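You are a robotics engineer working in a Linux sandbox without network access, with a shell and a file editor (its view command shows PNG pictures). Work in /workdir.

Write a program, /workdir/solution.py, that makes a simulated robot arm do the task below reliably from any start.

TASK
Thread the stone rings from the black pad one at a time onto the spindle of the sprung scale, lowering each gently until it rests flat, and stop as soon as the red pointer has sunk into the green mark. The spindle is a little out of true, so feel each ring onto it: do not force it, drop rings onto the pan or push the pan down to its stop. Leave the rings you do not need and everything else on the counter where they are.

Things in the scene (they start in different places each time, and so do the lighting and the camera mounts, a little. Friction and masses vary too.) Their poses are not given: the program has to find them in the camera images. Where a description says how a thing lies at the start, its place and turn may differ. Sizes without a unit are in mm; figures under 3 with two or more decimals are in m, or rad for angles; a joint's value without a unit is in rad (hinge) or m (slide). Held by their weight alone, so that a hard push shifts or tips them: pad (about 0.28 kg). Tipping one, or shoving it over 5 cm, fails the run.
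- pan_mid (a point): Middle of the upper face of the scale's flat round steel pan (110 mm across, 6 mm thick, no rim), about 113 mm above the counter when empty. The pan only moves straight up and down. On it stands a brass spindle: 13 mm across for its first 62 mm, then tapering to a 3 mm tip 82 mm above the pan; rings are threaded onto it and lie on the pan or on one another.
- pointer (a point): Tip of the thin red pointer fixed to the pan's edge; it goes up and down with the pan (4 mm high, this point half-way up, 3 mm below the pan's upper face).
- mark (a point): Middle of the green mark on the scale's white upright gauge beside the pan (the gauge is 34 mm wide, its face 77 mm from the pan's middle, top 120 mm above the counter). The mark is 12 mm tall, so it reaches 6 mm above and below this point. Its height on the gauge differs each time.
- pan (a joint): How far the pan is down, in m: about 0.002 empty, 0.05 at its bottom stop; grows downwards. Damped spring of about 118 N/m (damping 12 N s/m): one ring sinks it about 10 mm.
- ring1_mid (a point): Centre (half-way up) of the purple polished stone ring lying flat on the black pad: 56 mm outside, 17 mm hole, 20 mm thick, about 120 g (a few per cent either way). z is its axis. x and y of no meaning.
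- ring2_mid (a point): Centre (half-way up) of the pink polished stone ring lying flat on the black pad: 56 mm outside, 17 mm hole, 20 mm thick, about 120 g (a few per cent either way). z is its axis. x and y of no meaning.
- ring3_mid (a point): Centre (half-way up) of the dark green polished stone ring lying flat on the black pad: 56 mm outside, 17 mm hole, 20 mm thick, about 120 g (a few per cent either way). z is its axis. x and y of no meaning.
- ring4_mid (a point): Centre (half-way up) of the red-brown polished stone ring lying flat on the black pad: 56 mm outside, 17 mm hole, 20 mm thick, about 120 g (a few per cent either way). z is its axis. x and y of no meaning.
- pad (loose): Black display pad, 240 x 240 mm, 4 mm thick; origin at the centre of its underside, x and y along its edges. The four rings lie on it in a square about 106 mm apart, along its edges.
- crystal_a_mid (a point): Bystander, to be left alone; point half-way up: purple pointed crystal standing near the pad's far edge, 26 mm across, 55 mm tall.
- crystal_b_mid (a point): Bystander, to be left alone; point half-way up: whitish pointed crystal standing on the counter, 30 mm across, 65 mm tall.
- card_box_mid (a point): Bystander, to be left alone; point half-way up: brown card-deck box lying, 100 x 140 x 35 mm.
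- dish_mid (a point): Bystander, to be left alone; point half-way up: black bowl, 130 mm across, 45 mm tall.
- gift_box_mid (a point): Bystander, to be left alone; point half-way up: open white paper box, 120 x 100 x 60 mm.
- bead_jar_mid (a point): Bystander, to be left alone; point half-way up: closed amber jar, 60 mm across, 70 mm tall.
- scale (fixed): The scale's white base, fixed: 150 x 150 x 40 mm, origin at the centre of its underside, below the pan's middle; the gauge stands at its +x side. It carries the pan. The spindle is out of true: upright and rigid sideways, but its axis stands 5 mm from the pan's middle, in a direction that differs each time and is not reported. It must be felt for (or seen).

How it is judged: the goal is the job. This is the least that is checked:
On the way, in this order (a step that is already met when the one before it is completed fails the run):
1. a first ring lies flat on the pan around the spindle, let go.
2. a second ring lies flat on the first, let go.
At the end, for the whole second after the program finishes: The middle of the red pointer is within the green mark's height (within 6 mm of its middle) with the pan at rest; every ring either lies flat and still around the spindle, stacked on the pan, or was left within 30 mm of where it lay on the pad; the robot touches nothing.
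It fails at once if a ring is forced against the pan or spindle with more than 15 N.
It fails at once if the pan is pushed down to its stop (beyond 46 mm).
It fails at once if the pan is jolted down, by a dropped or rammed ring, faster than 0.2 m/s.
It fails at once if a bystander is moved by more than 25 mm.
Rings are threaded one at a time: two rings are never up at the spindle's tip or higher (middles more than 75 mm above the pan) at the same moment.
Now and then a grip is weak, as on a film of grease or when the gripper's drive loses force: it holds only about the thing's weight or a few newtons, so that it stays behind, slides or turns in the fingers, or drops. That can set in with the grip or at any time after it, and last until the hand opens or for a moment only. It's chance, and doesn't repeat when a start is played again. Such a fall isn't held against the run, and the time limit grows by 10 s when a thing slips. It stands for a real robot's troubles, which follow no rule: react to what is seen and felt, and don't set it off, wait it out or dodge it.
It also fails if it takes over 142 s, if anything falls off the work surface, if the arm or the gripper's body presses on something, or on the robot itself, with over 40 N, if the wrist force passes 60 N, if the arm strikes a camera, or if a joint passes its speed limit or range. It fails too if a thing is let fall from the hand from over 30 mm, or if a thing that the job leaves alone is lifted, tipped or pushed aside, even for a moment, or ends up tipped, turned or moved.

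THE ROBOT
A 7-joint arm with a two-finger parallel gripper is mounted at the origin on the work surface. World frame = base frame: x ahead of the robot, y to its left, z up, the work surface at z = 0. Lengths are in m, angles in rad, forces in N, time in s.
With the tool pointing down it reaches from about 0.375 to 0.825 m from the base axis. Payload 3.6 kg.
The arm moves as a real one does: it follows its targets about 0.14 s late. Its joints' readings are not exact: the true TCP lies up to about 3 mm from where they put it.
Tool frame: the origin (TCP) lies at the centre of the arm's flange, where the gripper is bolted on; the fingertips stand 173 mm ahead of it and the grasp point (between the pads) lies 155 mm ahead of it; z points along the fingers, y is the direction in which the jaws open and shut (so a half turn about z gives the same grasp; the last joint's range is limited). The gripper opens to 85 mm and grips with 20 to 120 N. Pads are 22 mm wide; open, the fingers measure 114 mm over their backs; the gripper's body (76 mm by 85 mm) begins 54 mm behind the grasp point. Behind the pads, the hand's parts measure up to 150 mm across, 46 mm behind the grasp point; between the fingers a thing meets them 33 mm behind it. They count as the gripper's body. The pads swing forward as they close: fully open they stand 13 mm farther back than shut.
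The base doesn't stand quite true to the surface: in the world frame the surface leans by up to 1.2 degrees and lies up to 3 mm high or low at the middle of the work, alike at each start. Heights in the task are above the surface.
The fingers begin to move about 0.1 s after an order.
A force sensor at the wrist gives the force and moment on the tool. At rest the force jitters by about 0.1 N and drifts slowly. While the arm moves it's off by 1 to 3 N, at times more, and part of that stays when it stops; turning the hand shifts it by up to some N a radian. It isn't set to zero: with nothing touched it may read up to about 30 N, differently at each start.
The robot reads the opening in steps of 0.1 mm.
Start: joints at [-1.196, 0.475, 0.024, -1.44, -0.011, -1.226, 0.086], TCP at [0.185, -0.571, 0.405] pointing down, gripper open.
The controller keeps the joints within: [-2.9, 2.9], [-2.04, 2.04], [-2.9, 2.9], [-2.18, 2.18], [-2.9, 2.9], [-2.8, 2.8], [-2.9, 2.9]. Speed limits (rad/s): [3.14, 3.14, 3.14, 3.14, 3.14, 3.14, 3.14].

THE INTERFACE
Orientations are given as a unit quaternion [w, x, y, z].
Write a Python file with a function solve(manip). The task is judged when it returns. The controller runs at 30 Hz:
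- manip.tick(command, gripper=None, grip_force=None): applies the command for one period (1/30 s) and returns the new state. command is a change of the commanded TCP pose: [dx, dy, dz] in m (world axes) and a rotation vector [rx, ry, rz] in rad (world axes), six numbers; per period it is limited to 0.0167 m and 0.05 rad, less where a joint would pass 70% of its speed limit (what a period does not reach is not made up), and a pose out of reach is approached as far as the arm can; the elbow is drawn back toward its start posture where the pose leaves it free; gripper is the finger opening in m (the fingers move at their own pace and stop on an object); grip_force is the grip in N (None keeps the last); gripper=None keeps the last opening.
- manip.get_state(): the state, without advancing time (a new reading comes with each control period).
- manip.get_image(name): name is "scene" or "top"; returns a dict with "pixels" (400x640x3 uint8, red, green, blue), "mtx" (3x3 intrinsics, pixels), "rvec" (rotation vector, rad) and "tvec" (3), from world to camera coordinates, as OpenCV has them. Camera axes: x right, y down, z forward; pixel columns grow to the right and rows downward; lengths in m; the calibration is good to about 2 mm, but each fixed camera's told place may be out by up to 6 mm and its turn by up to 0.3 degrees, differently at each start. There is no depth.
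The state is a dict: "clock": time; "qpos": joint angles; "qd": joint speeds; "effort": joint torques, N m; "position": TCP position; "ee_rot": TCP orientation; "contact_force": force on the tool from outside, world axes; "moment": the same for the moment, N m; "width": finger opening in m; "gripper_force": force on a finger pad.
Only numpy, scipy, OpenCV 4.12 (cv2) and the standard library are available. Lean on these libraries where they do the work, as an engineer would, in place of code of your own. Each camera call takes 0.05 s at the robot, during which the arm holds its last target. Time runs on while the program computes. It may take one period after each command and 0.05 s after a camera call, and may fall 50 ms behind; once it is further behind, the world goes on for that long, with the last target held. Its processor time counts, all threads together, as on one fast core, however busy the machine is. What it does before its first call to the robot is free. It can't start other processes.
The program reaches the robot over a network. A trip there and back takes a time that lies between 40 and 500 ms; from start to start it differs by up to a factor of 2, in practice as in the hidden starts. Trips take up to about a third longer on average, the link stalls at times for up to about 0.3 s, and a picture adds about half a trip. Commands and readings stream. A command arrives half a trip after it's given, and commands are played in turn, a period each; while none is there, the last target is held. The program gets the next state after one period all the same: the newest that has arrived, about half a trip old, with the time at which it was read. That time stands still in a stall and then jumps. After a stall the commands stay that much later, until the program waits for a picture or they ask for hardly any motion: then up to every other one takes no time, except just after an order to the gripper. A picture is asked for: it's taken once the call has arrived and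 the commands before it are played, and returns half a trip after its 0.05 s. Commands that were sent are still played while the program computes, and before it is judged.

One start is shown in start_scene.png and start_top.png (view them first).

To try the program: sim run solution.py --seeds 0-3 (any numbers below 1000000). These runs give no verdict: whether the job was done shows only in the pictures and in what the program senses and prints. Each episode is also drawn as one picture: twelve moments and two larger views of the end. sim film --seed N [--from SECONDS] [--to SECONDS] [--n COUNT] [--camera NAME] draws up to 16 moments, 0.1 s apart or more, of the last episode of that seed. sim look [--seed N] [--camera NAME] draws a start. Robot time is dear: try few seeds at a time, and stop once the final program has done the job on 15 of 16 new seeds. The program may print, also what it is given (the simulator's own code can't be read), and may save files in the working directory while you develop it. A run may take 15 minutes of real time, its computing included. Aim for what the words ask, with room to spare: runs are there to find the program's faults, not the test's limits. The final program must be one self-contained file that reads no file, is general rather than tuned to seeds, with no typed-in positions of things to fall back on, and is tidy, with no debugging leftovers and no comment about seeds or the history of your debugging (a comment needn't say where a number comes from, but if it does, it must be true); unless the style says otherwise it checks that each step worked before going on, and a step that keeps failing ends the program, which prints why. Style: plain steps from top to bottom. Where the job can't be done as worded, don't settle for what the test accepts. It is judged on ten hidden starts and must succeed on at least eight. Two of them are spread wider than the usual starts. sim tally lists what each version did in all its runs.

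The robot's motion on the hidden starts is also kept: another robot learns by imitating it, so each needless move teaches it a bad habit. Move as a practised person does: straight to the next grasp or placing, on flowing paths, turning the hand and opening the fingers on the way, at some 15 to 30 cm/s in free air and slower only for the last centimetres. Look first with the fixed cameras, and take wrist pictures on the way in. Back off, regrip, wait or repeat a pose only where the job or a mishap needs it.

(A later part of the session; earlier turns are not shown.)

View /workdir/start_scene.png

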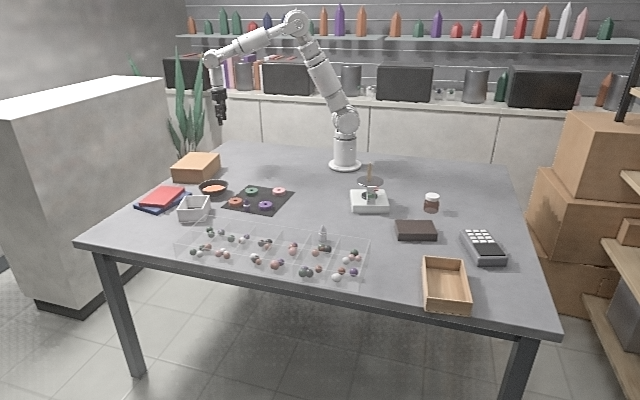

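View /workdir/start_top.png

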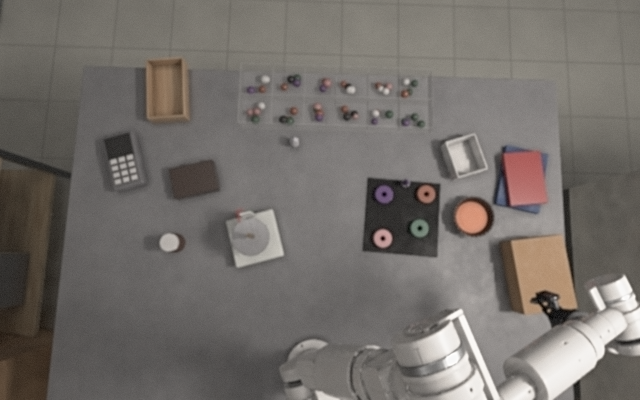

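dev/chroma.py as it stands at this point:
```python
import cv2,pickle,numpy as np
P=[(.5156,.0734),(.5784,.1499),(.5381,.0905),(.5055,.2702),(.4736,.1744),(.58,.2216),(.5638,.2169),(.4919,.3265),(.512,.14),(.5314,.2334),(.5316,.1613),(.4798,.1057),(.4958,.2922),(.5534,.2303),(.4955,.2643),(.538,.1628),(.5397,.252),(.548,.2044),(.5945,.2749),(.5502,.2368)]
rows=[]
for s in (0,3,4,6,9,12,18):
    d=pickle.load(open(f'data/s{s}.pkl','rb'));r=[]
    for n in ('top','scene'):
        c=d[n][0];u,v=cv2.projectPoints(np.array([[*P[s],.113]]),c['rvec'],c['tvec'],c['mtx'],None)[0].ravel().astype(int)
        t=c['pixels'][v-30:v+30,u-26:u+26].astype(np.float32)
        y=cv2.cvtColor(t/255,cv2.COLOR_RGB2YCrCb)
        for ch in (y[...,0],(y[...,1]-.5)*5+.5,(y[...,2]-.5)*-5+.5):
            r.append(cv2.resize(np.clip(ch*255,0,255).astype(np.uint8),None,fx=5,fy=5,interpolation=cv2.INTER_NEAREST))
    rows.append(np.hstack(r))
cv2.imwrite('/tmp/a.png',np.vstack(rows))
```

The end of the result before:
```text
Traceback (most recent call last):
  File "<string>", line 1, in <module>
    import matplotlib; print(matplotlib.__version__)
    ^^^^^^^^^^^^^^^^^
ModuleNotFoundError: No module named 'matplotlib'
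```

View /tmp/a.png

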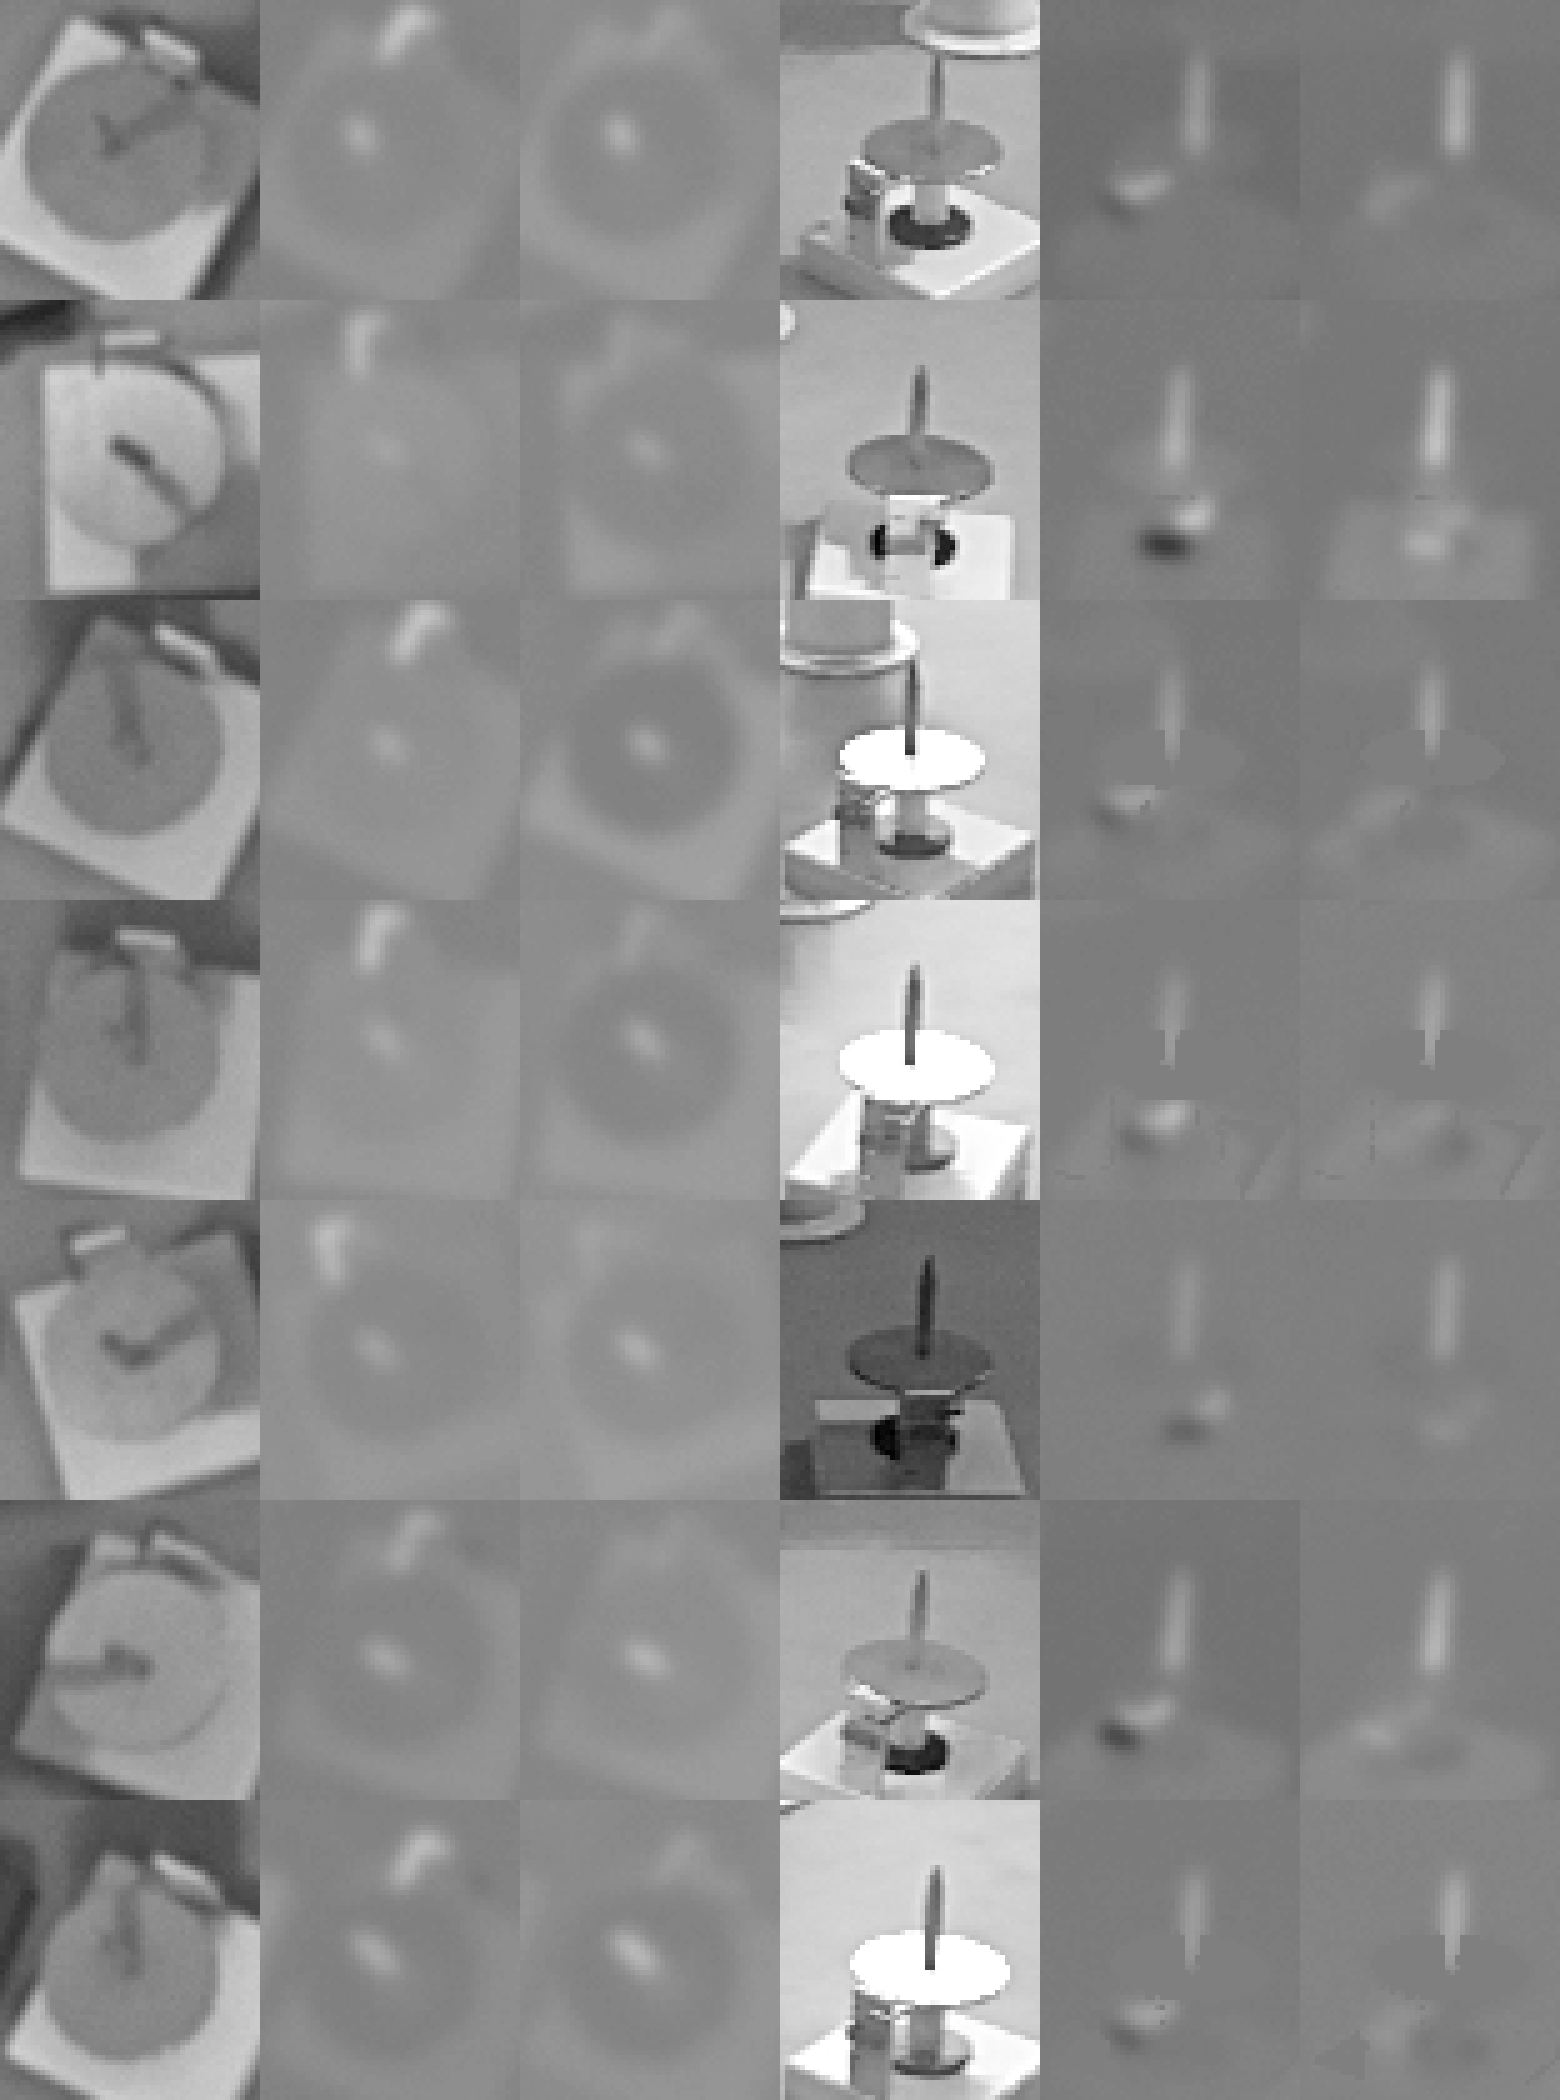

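```bash
cd /workdir; cat > dev/vis.py <<'E'
import cv2,pickle,numpy as np,time
from scipy.optimize import least_squares
from scipy.spatial.transform import Rotation
from scipy import ndimage
LEAN=Rotation.from_rotvec([0,0,0]); ORG=np.zeros(3)
class View:
    def __init__(s,shot):
        y=cv2.cvtColor(shot['pixels'].astype(np.float32),cv2.COLOR_RGB2YCrCb)
        s.rgb=shot['pixels'];s.luma=y[...,0];s.chroma=y[...,1:]-.5
        R=cv2.Rodrigues(np.asarray(shot['rvec'],float))[0]
        s.P=shot['mtx']@np.c_[R@LEAN.as_matrix(),R@ORG+shot['tvec']]
        s.eye=-np.linalg.solve(s.P[:,:3],s.P[:,3])
    def project(s,p):
        q=np.asarray(p)@s.P[:,:3].T+s.P[:,3];return q[...,:2]/q[...,2:]
    def at(s,uv,h):
        r=np.linalg.solve(s.P[:,:3],[*uv,1]);return s.eye+r*(h-s.eye[2])/r[2]
    def sample(s,img,p):
        uv=s.project(p).astype(np.float32);return cv2.remap(img,uv[...,0],uv[...,1],cv2.INTER_LINEAR,borderMode=cv2.BORDER_REPLICATE)
def circle(r,z,n=32):
    a=np.linspace(0,2*np.pi,n,endpoint=False);return np.c_[r*np.cos(a),r*np.sin(a),np.full(n,z)]
def load(s):
    d=pickle.load(open(f'data/s{s}.pkl','rb'));return View(d['top'][0]),View(d['scene'][0])
STEP=.003
GX,GY=np.meshgrid(np.arange(.25,.9,STEP),np.arange(-.55,.6,STEP),indexing='ij')
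def grid(h): return np.dstack([GX,GY,np.full_like(GX,h)])
def cover(view,pts,box,ss=8):
    u0,v0,w,h=box
    uv=(view.project(pts)-[u0,v0]+.5)*ss-.5
    m=np.zeros((h*ss,w*ss),np.uint8)
    cv2.fillConvexPoly(m,cv2.convexHull(np.round(uv*16).astype(np.int32)),255,cv2.LINE_8,4)
    return cv2.resize(m,(w,h),interpolation=cv2.INTER_AREA).astype(np.float32)/255
def fit(view,img,parts,x0,blur,margin=4,step=.001,flat=False):
    uv=view.project(np.vstack(parts(x0)));lo=np.floor(uv.min(0)).astype(int)-margin;w,h=np.ceil(uv.max(0)).astype(int)+margin+1-lo
    box=(*lo,w,h);data=img[lo[1]:lo[1]+h,lo[0]:lo[0]+w].reshape(w*h,-1)
    vv,uu=np.mgrid[:h,:w];bg=[np.ones(w*h),uu.ravel()/w,vv.ravel()/h]
    def res(x,full=False):
        free=1;cols=[]
        for p in parts(x):
            c=cover(view,p,box);cols.append(cv2.GaussianBlur(c*free,(0,0),blur).ravel());free=free*(1-c)
        A=np.column_stack(cols+bg);co=np.linalg.lstsq(A,data,rcond=None)[0]
        if full:return co,(A@co).reshape(h,w,-1),data.reshape(h,w,-1)
        return (A@co-data).ravel()
    x=np.array(x0,float)
    for i in range(8):
        J=np.column_stack([(res(x+d)-res(x-d))/2 for d in np.eye(len(x))*step])
        dx=-np.linalg.lstsq(J,res(x),rcond=None)[0];x+=np.clip(dx,-4,4)*step
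        if np.abs(dx).max()<.1:break
    return x,np.sqrt(np.mean(res(x)**2)),res(x,True)
def rings(top):
    im=top.sample(top.luma,grid(.024))
    r=np.hypot(*np.mgrid[-12:13,-12:13])*STEP
    T=cv2.GaussianBlur(((r>.0085)&(r<.028)).astype(np.float32),(0,0),1)
    sc=cv2.matchTemplate(cv2.copyMakeBorder(im,12,12,12,12,cv2.BORDER_REPLICATE),T,cv2.TM_CCOEFF_NORMED)
    pk=np.argwhere(sc==ndimage.maximum_filter(sc,15));pk=sorted(pk,key=lambda p:-sc[tuple(p)])[:6]
    return [(np.array([GX[tuple(p)],GY[tuple(p)]]),sc[tuple(p)]) for p in pk]
def ringparts(c):
    c=np.asarray(c);return [c+circle(.0085,.01),c+circle(.028,.01),c+np.vstack([circle(.028,.01),circle(.028,-.01)])]
SP=np.vstack([circle(.0065,0,12),circle(.0065,.062,12),circle(.0015,.082,12)])
P0=[(.5156,.0734),(.5784,.1499),(.5381,.0905),(.5055,.2702),(.4736,.1744),(.58,.2216),(.5638,.2169),(.4919,.3265),(.512,.14),(.5314,.2334),(.5316,.1613),(.4798,.1057),(.4958,.2922),(.5534,.2303),(.4955,.2643),(.538,.1628),(.5397,.252),(.548,.2044),(.5945,.2749),(.5502,.2368)]
def tri(a,pa,b,pb):
    da=pa-a.eye;db=pb-b.eye;da/=np.linalg.norm(da);db/=np.linalg.norm(db)
    t=np.linalg.lstsq(np.c_[da,-db],b.eye-a.eye,rcond=None)[0];A=a.eye+t[0]*da;B=b.eye+t[1]*db
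    return (A+B)/2,B-A
E
cat > dev/t1.py <<'E'
import sys;sys.path.insert(0,'dev')
from vis import *
np.set_printoptions(precision=1,suppress=True,linewidth=200)
out=[]
for s in range(20):
    top,sc=load(s);t=time.time()
    rs=rings(top);print(s,np.round([r[1] for r in rs],2).tolist(),end=' ')
    for xy,_ in rs[:4]:
        a,e,_=fit(top,top.luma,lambda x:ringparts([*x,.014]),xy,1.0,3)
        b,e2,_=fit(sc,sc.chroma,lambda x:ringparts([a[0],x[0],x[1]])[2:],[a[1],.014],1.6,4)
        p,gap=tri(top,np.r_[a,.014],sc,np.r_[a[0],b]);out.append([s,*p[:2],p[2]-.014,gap[1]]);print(np.array([(p[2]-.014),gap[1]])*1e3,end=' ')
    a,e,_=fit(top,top.chroma[...,1],lambda x:[SP+[*x,.113]],P0[s],1.8,5)
    b,e2,_=fit(sc,sc.chroma[...,1],lambda x:[SP+[a[0],x[0],x[1]]],[a[1],.113],1.6,4)
    p,gap=tri(top,np.r_[a,.113],sc,np.r_[a[0],b]);print('sp',np.array([(p[2]-.113),gap[1]])*1e3,round(e,2),round(e2,2),round(time.time()-t,2))
    out.append([s+100,*p[:2],p[2]-.113,gap[1]])
out=np.array(out);np.save('/tmp/tri.npy',out)
for bl in (1,1.2,1.4,1.6,1.8,2,2.3):
    E=[]
    for s in range(0,20,3):
        top,sc=load(s);a,e,_=fit(top,top.chroma[...,1],lambda x:[SP+[*x,.113]],P0[s],bl,5)
        b,e2,_=fit(sc,sc.chroma[...,1],lambda x:[SP+[a[0],x[0],x[1]]],[a[1],.113],bl,4)
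        _,e3,_=fit(top,top.luma,lambda x:ringparts([*x,.014]),rings(top)[0][0],bl-.4,3)
        _,e4,_=fit(top,top.chroma,lambda x:ringparts([*x,.014]),rings(top)[0][0],bl,3)
        E.append([e,e2,e3,e4])
    print(bl,np.mean(E,0).round(3).tolist())
E
python3 dev/t1.py
```

```text
0 [0.9800000190734863, 0.9700000286102295, 0.9700000286102295, 0.9700000286102295, 0.8600000143051147, 0.6100000143051147] [15.7 -4.4] [13.2  2.5] [11.8  1.3] [13.   2.7] sp [7.  3.9] 0.32 0.53 0.12
1 [0.9800000190734863, 0.9800000190734863, 0.9700000286102295, 0.8700000047683716, 0.8600000143051147, 0.6800000071525574] [ -6.6 -10.1] [-5.5 -9. ] [-5.  -8.1] [ -0.5 -17.6] sp [-11.4 -10.2] 0.26 0.63 0.09
2 [0.9800000190734863, 0.9700000286102295, 0.9599999785423279, 0.949999988079071, 0.8500000238418579, 0.6299999952316284] [-1.8  8.7] [-1.5  7.5] [-3.   9.4] [-1.2 10.3] sp [-6.8  5.1] 0.2 0.59 0.1
3 [0.9800000190734863, 0.9599999785423279, 0.9599999785423279, 0.9300000071525574, 0.8399999737739563, 0.6499999761581421] [-0.3  8.3] [-2.2  3.3] [-0.9  1.9] [-1.9  3.5] sp [-10.7  -0.7] 0.22 0.6 0.08
4 [0.9700000286102295, 0.9700000286102295, 0.9700000286102295, 0.9700000286102295, 0.8899999856948853, 0.75] [ 5.3 -4.3] [ 6.9 -5.8] [ 5.6 -6.1] [ 6.6 -8.6] sp [ 3.4 -0.5] 0.2 0.73 0.09
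5 [0.9900000095367432, 0.9700000286102295, 0.9700000286102295, 0.9700000286102295, 0.8500000238418579, 0.7400000095367432] [ 2.1 -5.4] [ 1.4 13.8] [ 3.2 -6.9] [ 3.3 -5.4] sp [-5.2 -3.8] 0.39 0.65 0.09
6 [0.9700000286102295, 0.949999988079071, 0.9399999976158142, 0.9399999976158142, 0.8700000047683716, 0.8199999928474426] [ 0.4 -8.8] [ 0.4 -2.5] [-1.5 -3.6] [ 0.9 -3.4] sp [-5.4 -2. ] 0.29 0.91 0.08
7 [0.9800000190734863, 0.9399999976158142, 0.9100000262260437, 0.8899999856948853, 0.8700000047683716, 0.6600000262260437] [5.2 4.5] [5.2 5.8] [7.4 2.1] [4.4 4.4] sp [-6.8  3.6] 0.24 0.69 0.08
8 [0.9800000190734863, 0.9800000190734863, 0.9800000190734863, 0.9800000190734863, 0.8999999761581421, 0.6700000166893005] [-2.7 -0.3] [-2.7  2.6] [1.5 0.3] [-1.5  0.5] sp [-9.4  2.4] 0.23 0.42 0.08
9 [0.9800000190734863, 0.9700000286102295, 0.9700000286102295, 0.9599999785423279, 0.8299999833106995, 0.6299999952316284] [-1.7  7.9] [4.2 2.1] [2.5 4.4] [2.6 3.5] sp [-3.9  1.7] 0.27 0.26 0.08
10 [0.9800000190734863, 0.9800000190734863, 0.9800000190734863, 0.9300000071525574, 0.8600000143051147, 0.800000011920929] [2.1 8.4] [-1.1  3.7] [0.7 4.5] [-1.2  4. ] sp [-11.2   5. ] 0.31 0.47 0.08
11 [0.9900000095367432, 0.9800000190734863, 0.9700000286102295, 0.9300000071525574, 0.8700000047683716, 0.7599999904632568] [ 0.3 -6.1] [  1.4 -10.6] [ 3.2 -7.5] [ 2.5 -5.8] sp [-1.9 -5.9] 0.2 0.66 0.09
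12 [0.9800000190734863, 0.9800000190734863, 0.9700000286102295, 0.9599999785423279, 0.8899999856948853, 0.6700000166893005] [-5.5 -3.8] [-3.7 -4.9] [-2.5 -4.3] [-3.6 -1.3] sp [-13.5  -3.1] 0.28 0.53 0.09
13 [0.9800000190734863, 0.9800000190734863, 0.9700000286102295, 0.9599999785423279, 0.8299999833106995, 0.6100000143051147] [2. 2.] [3.5 3. ] [-0.6  0.2] [3.6 2.2] sp [-5.3 -1.1] 0.21 0.55 0.08
14 [0.9900000095367432, 0.9700000286102295, 0.9599999785423279, 0.949999988079071, 0.8999999761581421, 0.6499999761581421] [-1.6 -4.4] [-4.2 -5.4] [-2.5 -3.6] [-3.2 -3. ] sp [-7.2 -5.2] 0.27 0.45 0.08
15 [0.9900000095367432, 0.9900000095367432, 0.9800000190734863, 0.9700000286102295, 0.8999999761581421, 0.6600000262260437] [-2.9  1. ] [-3.4  0.5] [-1.2  2.9] [-2.2  1.4] sp [-8.3 -0. ] 0.22 0.51 0.07
16 [0.9800000190734863, 0.9800000190734863, 0.9700000286102295, 0.9599999785423279, 0.8999999761581421, 0.6899999976158142] [-6.9  9.7] [-7.1 11.8] [-3.9 10. ] [-9.3  9.5] sp [-13.9   7.7] 0.38 0.55 0.09
17 [0.9800000190734863, 0.9800000190734863, 0.9800000190734863, 0.9200000166893005, 0.8500000238418579, 0.7200000286102295] [ -5.5 -11.1] [ -4.9 -10.5] [ -5.9 -12.1] [ -5.6 -14.3] sp [-9.6 -9.3] 0.3 0.4 0.09
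18 [0.9700000286102295, 0.9700000286102295, 0.9700000286102295, 0.9399999976158142, 0.8999999761581421, 0.7200000286102295] [-5.9  1.7] [-3.6  4.2] [-3.1  2.8] [-5.8  3.9] sp [-8.7  4.1] 0.44 1.05 0.08
19 [0.9800000190734863, 0.9700000286102295, 0.9700000286102295, 0.9300000071525574, 0.8999999761581421, 0.7200000286102295] [ 8.5 -4.2] [ 9.1 -6.1] [ 7.5 -4.2] [ 8.6 -4.9] sp [-0.3 -3. ] 0.3 0.57 0.09
1 [0.425, 0.89, 5.91, 0.676]
1.2 [0.373, 0.781, 5.523, 0.564]
1.4 [0.329, 0.688, 5.726, 0.468]
1.6 [0.3, 0.621, 6.228, 0.389]
1.8 [0.291, 0.608, 6.814, 0.335]
2 [0.301, 0.636, 7.366, 0.305]
2.3 [0.345, 0.741, 8.112, 0.307]
```

```bash
cd /workdir; python3 - <<'E'
import pickle,numpy as np
np.set_printoptions(precision=4,suppress=True,linewidth=200)
print(np.std([pickle.load(open(f'data/s{s}.pkl','rb'))['state']['qpos'] for s in range(20)],0))
o=np.load('/tmp/tri.npy');sd=(o[:,0]%100).astype(int)
A=np.c_[o[:,1]-.53,o[:,2],np.eye(20)[sd]];c=np.linalg.lstsq(A,o[:,3],rcond=None)[0];print(c[:2],c[2:].mean(),c[2:].std())
E
cat > dev/probe.py <<'E'
import numpy as np, pickle, time
from scipy.spatial.transform import Rotation as Ro
def solve(m):
    s=m.get_state();log=[]
    st={'p':s['position'].copy(),'R':Ro.from_quat(s['ee_rot'],scalar_first=True),'s':s,'tag':''}
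    def step(p,R,g=None):
        s=m.tick(np.r_[p-st['p'],(R*st['R'].inv()).as_rotvec()],g);st.update(p=p.copy(),R=R,s=s)
        log.append(dict(s,cmd=p.copy(),cq=R.as_quat(),tag=st['tag']));return s
    def go(p,R,T,g=None):
        p0,R0=st['p'],st['R'];rv=(R*R0.inv()).as_rotvec();n=int(T*30)
        for i in range(1,n+1):
            u=i/n;u=u*u*(3-2*u);step(p0+(np.array(p)-p0)*u,Ro.from_rotvec(rv*u)*R0,g)
    def wait(T):
        for i in range(int(T*30)):step(st['p'],st['R'])
    def rot(az,tilt):
        return Ro.from_euler('z',az)*Ro.from_euler('y',np.pi+tilt)
    def touch(x,y,az):
        st['tag']='go';R=rot(az,0);go([x,y,.26],R,2.0,0.0);go([x,y,.173+.016],R,.8);st['tag']='w';wait(.8)
        f0=st['s']['contact_force'].copy();st['tag']='down'
        while st['s']['contact_force'][2]-f0[2]<4 and st['p'][2]>.155: step(st['p']-[0,0,.005/30],R)
        st['tag']='hold';wait(.7);print(st['p'],st['s']['position'],st['s']['contact_force']-f0)
        st['tag']='up';go([x,y,.26],R,.8)
    az=np.radians(108)
    print((rot(az,0)*st['R'].inv()).magnitude())
    touch(.36,-.25,az+.5);touch(.72,-.02,az+.8);touch(.40,0.0,az+.8);touch(.33,.33,az+1.3)
    st['tag']='tilt';R=rot(np.radians(130),np.radians(40));G=np.array([.42,.36,.26]);go(G-R.apply([0,0,.16]),R,2.5);wait(1)
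    pics=[m.get_image('top'),m.get_image('scene')]
    for v in (.015,.04,.08):
        st['tag']=f'd{v}'
        for i in range(int(.06/v*30)):step(st['p']-[0,0,v/30],R)
        st['tag']='w';wait(1.2);st['tag']='up';go(st['p']+[0,0,.06],R,.8);st['tag']='w';wait(1.2)
    pickle.dump((log,pics),open('data/probe.pkl','wb'))
E
sim run dev/probe.py --seeds 8
```

```text
[0. 0. 0. 0. 0. 0. 0.]
[-0.0043 -0.0129] -0.0026076981224230646 0.004893070805478542
seed 8: ran (57.88 s)
  peaks (forces smoothed over 0.04 s; joint_speed as a share of its limit): {'wrist_N': 54.46, 'joint_speed': 0.32}
  printed:
    0.004832666372306531
    [ 0.36  -0.25   0.172] [ 0.3610423  -0.24977542  0.1766192 ] [-6.32512562  6.58651547 41.38678155]
    [ 0.72       -0.02        0.17783333] [ 0.71980687 -0.02008408  0.1795866 ] [-10.73562082   0.74658965   6.16722055]
    [0.4        0.         0.16566667] [4.00565010e-01 2.45056706e-04 1.70456068e-01] [-9.35633581  3.71071619 53.55236969]
    [0.33       0.33       0.16316667] [0.33089666 0.32985564 0.16801692] [-9.58453453 -3.64938087 45.2745111 ]
seed 8 drawn, picture: /workdir/pics/film_21_8.png
1 run
```

```bash
cd /workdir; cat > dev/plot.py <<'E'
import cv2,numpy as np
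COL=[(0,0,220),(0,150,0),(220,0,0),(0,0,0),(200,0,200),(0,160,200),(120,120,0)]
def plot(t,panels,f,W=1700,H=230):
    out=[]
    for name,Y,*lim in panels:
        Y=np.asarray(Y,float).reshape(len(t),-1);im=np.full((H,W,3),255,np.uint8)
        lo,hi=lim[0] if lim else (np.nanmin(Y),np.nanmax(Y)+1e-9)
        X=60+(t-t[0])/(t[-1]-t[0])*(W-70);yy=lambda v:H-15-(v-lo)/(hi-lo)*(H-30)
        for v in np.linspace(lo,hi,5):cv2.line(im,(60,int(yy(v))),(W,int(yy(v))),(220,)*3);cv2.putText(im,f'{v:.3g}',(0,int(yy(v))+4),0,.4,(0,0,0))
        stp=1 if t[-1]-t[0]<35 else 2
        for s in np.arange(np.ceil(t[0]),t[-1],stp):
            x=int(60+(s-t[0])/(t[-1]-t[0])*(W-70));cv2.line(im,(x,0),(x,H),(230,)*3);cv2.putText(im,f'{s:.0f}',(x,H-2),0,.35,(0,0,0))
        for k in range(Y.shape[1]):cv2.polylines(im,[np.c_[X,np.clip(yy(Y[:,k]),-5,H+5)].astype(np.int32)],False,COL[k%7],1,cv2.LINE_AA)
        cv2.putText(im,name,(70,12),0,.5,(0,0,0));out.append(im)
    cv2.imwrite(f,np.vstack(out))
E
python3 - <<'E'
import sys;sys.path.insert(0,'dev')
from plot import *;import pickle
log,pics=pickle.load(open('data/probe.pkl','rb'));g=lambda k:np.array([l[k] for l in log])
t=g('clock');F=g('contact_force')-log[0]['contact_force'];M=g('moment')-log[0]['moment']
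plot(t,[('z',np.c_[g('position')[:,2],g('cmd')[:,2]]),('err mm',(g('position')-g('cmd'))*1e3,(-4,4)),('F',F,(-6,6)),('M',M,(-.6,.6)),('qd',g('qd')),('w',g('width'))],'/tmp/a.png')
cv2.imwrite('/tmp/b.png',cv2.resize(np.hstack([p['pixels'][...,::-1] for p in pics]),None,fx=1.5,fy=1.5))
np.set_printoptions(precision=2,suppress=True,linewidth=200)
tag=g('tag');i0=[i for i in range(1,len(log)) if tag[i]=='hold' and tag[i-1]=='down']
for i in i0:
    print()
    for k in range(i-8,i+16,2):print(t[k],log[k]['cmd']*1e3,log[k]['position']*1e3,F[k]-F[i-30])
E
```

View /tmp/a.png

View /tmp/b.png

```text

6.6 [ 360.   -250.    173.17] [ 360.72 -250.39  178.14] [ 0.11 -0.3   0.1 ]
6.675 [ 360.   -250.    172.83] [ 360.71 -250.39  177.77] [ 0.17 -0.01 -0.09]
6.7417 [ 360.  -250.   172.5] [ 360.72 -250.39  177.43] [ 0.36 -0.11  0.04]
6.8083 [ 360.   -250.    172.17] [ 360.72 -250.39  177.1 ] [-0.06 -0.34 -0.21]
6.875 [ 360. -250.  172.] [ 360.73 -250.41  176.98] [-0.66  0.9   7.22]
6.925 [ 360. -250.  172.] [ 360.74 -250.42  176.94] [-1.19  2.04 10.97]
6.9917 [ 360. -250.  172.] [ 360.75 -250.42  176.89] [-1.52  2.69 15.23]
7.0583 [ 360. -250.  172.] [ 360.76 -250.4   176.84] [-2.9   3.1  19.61]
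7.125 [ 360. -250.  172.] [ 360.77 -250.37  176.8 ] [-3.69  3.79 24.08]
7.15 [ 360. -250.  172.] [ 360.78 -250.36  176.78] [-4.1   4.14 26.05]
7.2083 [ 360. -250.  172.] [ 360.79 -250.34  176.74] [-4.75  4.54 29.91]
7.3167 [ 360. -250.  172.] [ 360.81 -250.31  176.67] [-5.71  5.75 36.77]

13.925 [720. -20. 179.] [720.52 -20.32 183.54] [-4.95  0.59  3.14]
13.975 [720.   -20.   178.67] [720.48 -20.32 183.28] [-5.38  0.37  3.75]
14.0417 [720.   -20.   178.33] [720.43 -20.31 182.94] [-6.02  0.79  3.43]
14.125 [720. -20. 178.] [720.36 -20.3  182.53] [-6.75  0.67  4.  ]
14.2167 [720.   -20.   177.83] [720.27 -20.29 182.09] [-7.06  0.7   5.25]
14.2833 [720.   -20.   177.83] [720.21 -20.28 181.77] [-7.46  0.64  4.47]
14.3417 [720.   -20.   177.83] [720.16 -20.27 181.48] [-8.02  0.7   5.85]
14.4083 [720.   -20.   177.83] [720.1  -20.26 181.15] [-8.55  0.72  5.72]
14.4333 [720.   -20.   177.83] [720.08 -20.26 181.03] [-8.6   0.54  6.18]
14.5 [720.   -20.   177.83] [720.02 -20.23 180.73] [-9.05  0.72  5.55]
14.6083 [720.   -20.   177.83] [719.91 -20.17 180.16] [-9.97  0.88  6.27]
14.675 [720.   -20.   177.83] [719.86 -20.14 179.88] [-10.6    0.51   7.27]

23.6917 [400.     0.   166.83] [400.71  -0.39 171.84] [-0.14  0.28 -0.18]
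23.775 [400.    0.  166.5] [400.71  -0.39 171.43] [-0.09  0.06 -0.05]
23.8417 [400.     0.   166.17] [400.71  -0.39 171.09] [ 0.02 -0.09 -0.19]
23.9083 [400.     0.   165.83] [400.72  -0.39 170.78] [-0.33  0.01  2.87]
23.9583 [400.     0.   165.67] [400.71  -0.41 170.72] [-1.3   0.73  9.24]
24.0167 [400.     0.   165.67] [400.7   -0.4  170.69] [-2.07  0.88 14.54]
24.0833 [400.     0.   165.67] [400.68  -0.37 170.65] [-3.34  0.66 20.11]
24.175 [400.     0.   165.67] [400.66  -0.34 170.61] [-4.6   0.63 27.94]
24.2083 [400.     0.   165.67] [400.65  -0.33 170.58] [-4.99  0.98 30.42]
24.2583 [400.     0.   165.67] [400.66  -0.27 170.56] [-5.84  1.5  34.42]
24.325 [400.     0.   165.67] [400.75   0.03 170.54] [-7.8   0.92 38.5 ]
24.4083 [400.     0.   165.67] [400.62   0.34 170.55] [-6.98  0.66 37.33]

33.9667 [330.   330.   164.33] [330.93 329.9  169.28] [-0.3  -0.13  0.14]
34.0333 [330. 330. 164.] [330.95 329.91 168.96] [-0.35 -0.24  0.05]
34.1 [330.   330.   163.67] [330.96 329.93 168.63] [-0.35 -0.26 -0.09]
34.15 [330.   330.   163.33] [330.97 329.94 168.39] [-0.33 -0.55  0.2 ]
34.2167 [330.   330.   163.17] [330.96 329.95 168.28] [-1.49 -0.67  7.01]
34.3083 [330.   330.   163.17] [330.97 329.93 168.23] [-2.88 -0.85 13.73]
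34.3833 [330.   330.   163.17] [330.96 329.92 168.19] [-3.86 -1.67 18.77]
34.45 [330.   330.   163.17] [330.95 329.92 168.16] [-4.71 -1.74 22.99]
34.5167 [330.   330.   163.17] [330.95 329.91 168.13] [-5.66 -2.28 27.34]
34.5833 [330.   330.   163.17] [330.94 329.9  168.1 ] [-6.72 -2.73 32.09]
34.65 [330.   330.   163.17] [330.94 329.89 168.07] [-7.46 -2.81 36.43]
34.7167 [330.   330.   163.17] [330.93 329.89 168.05] [-8.63 -3.41 40.95]
```

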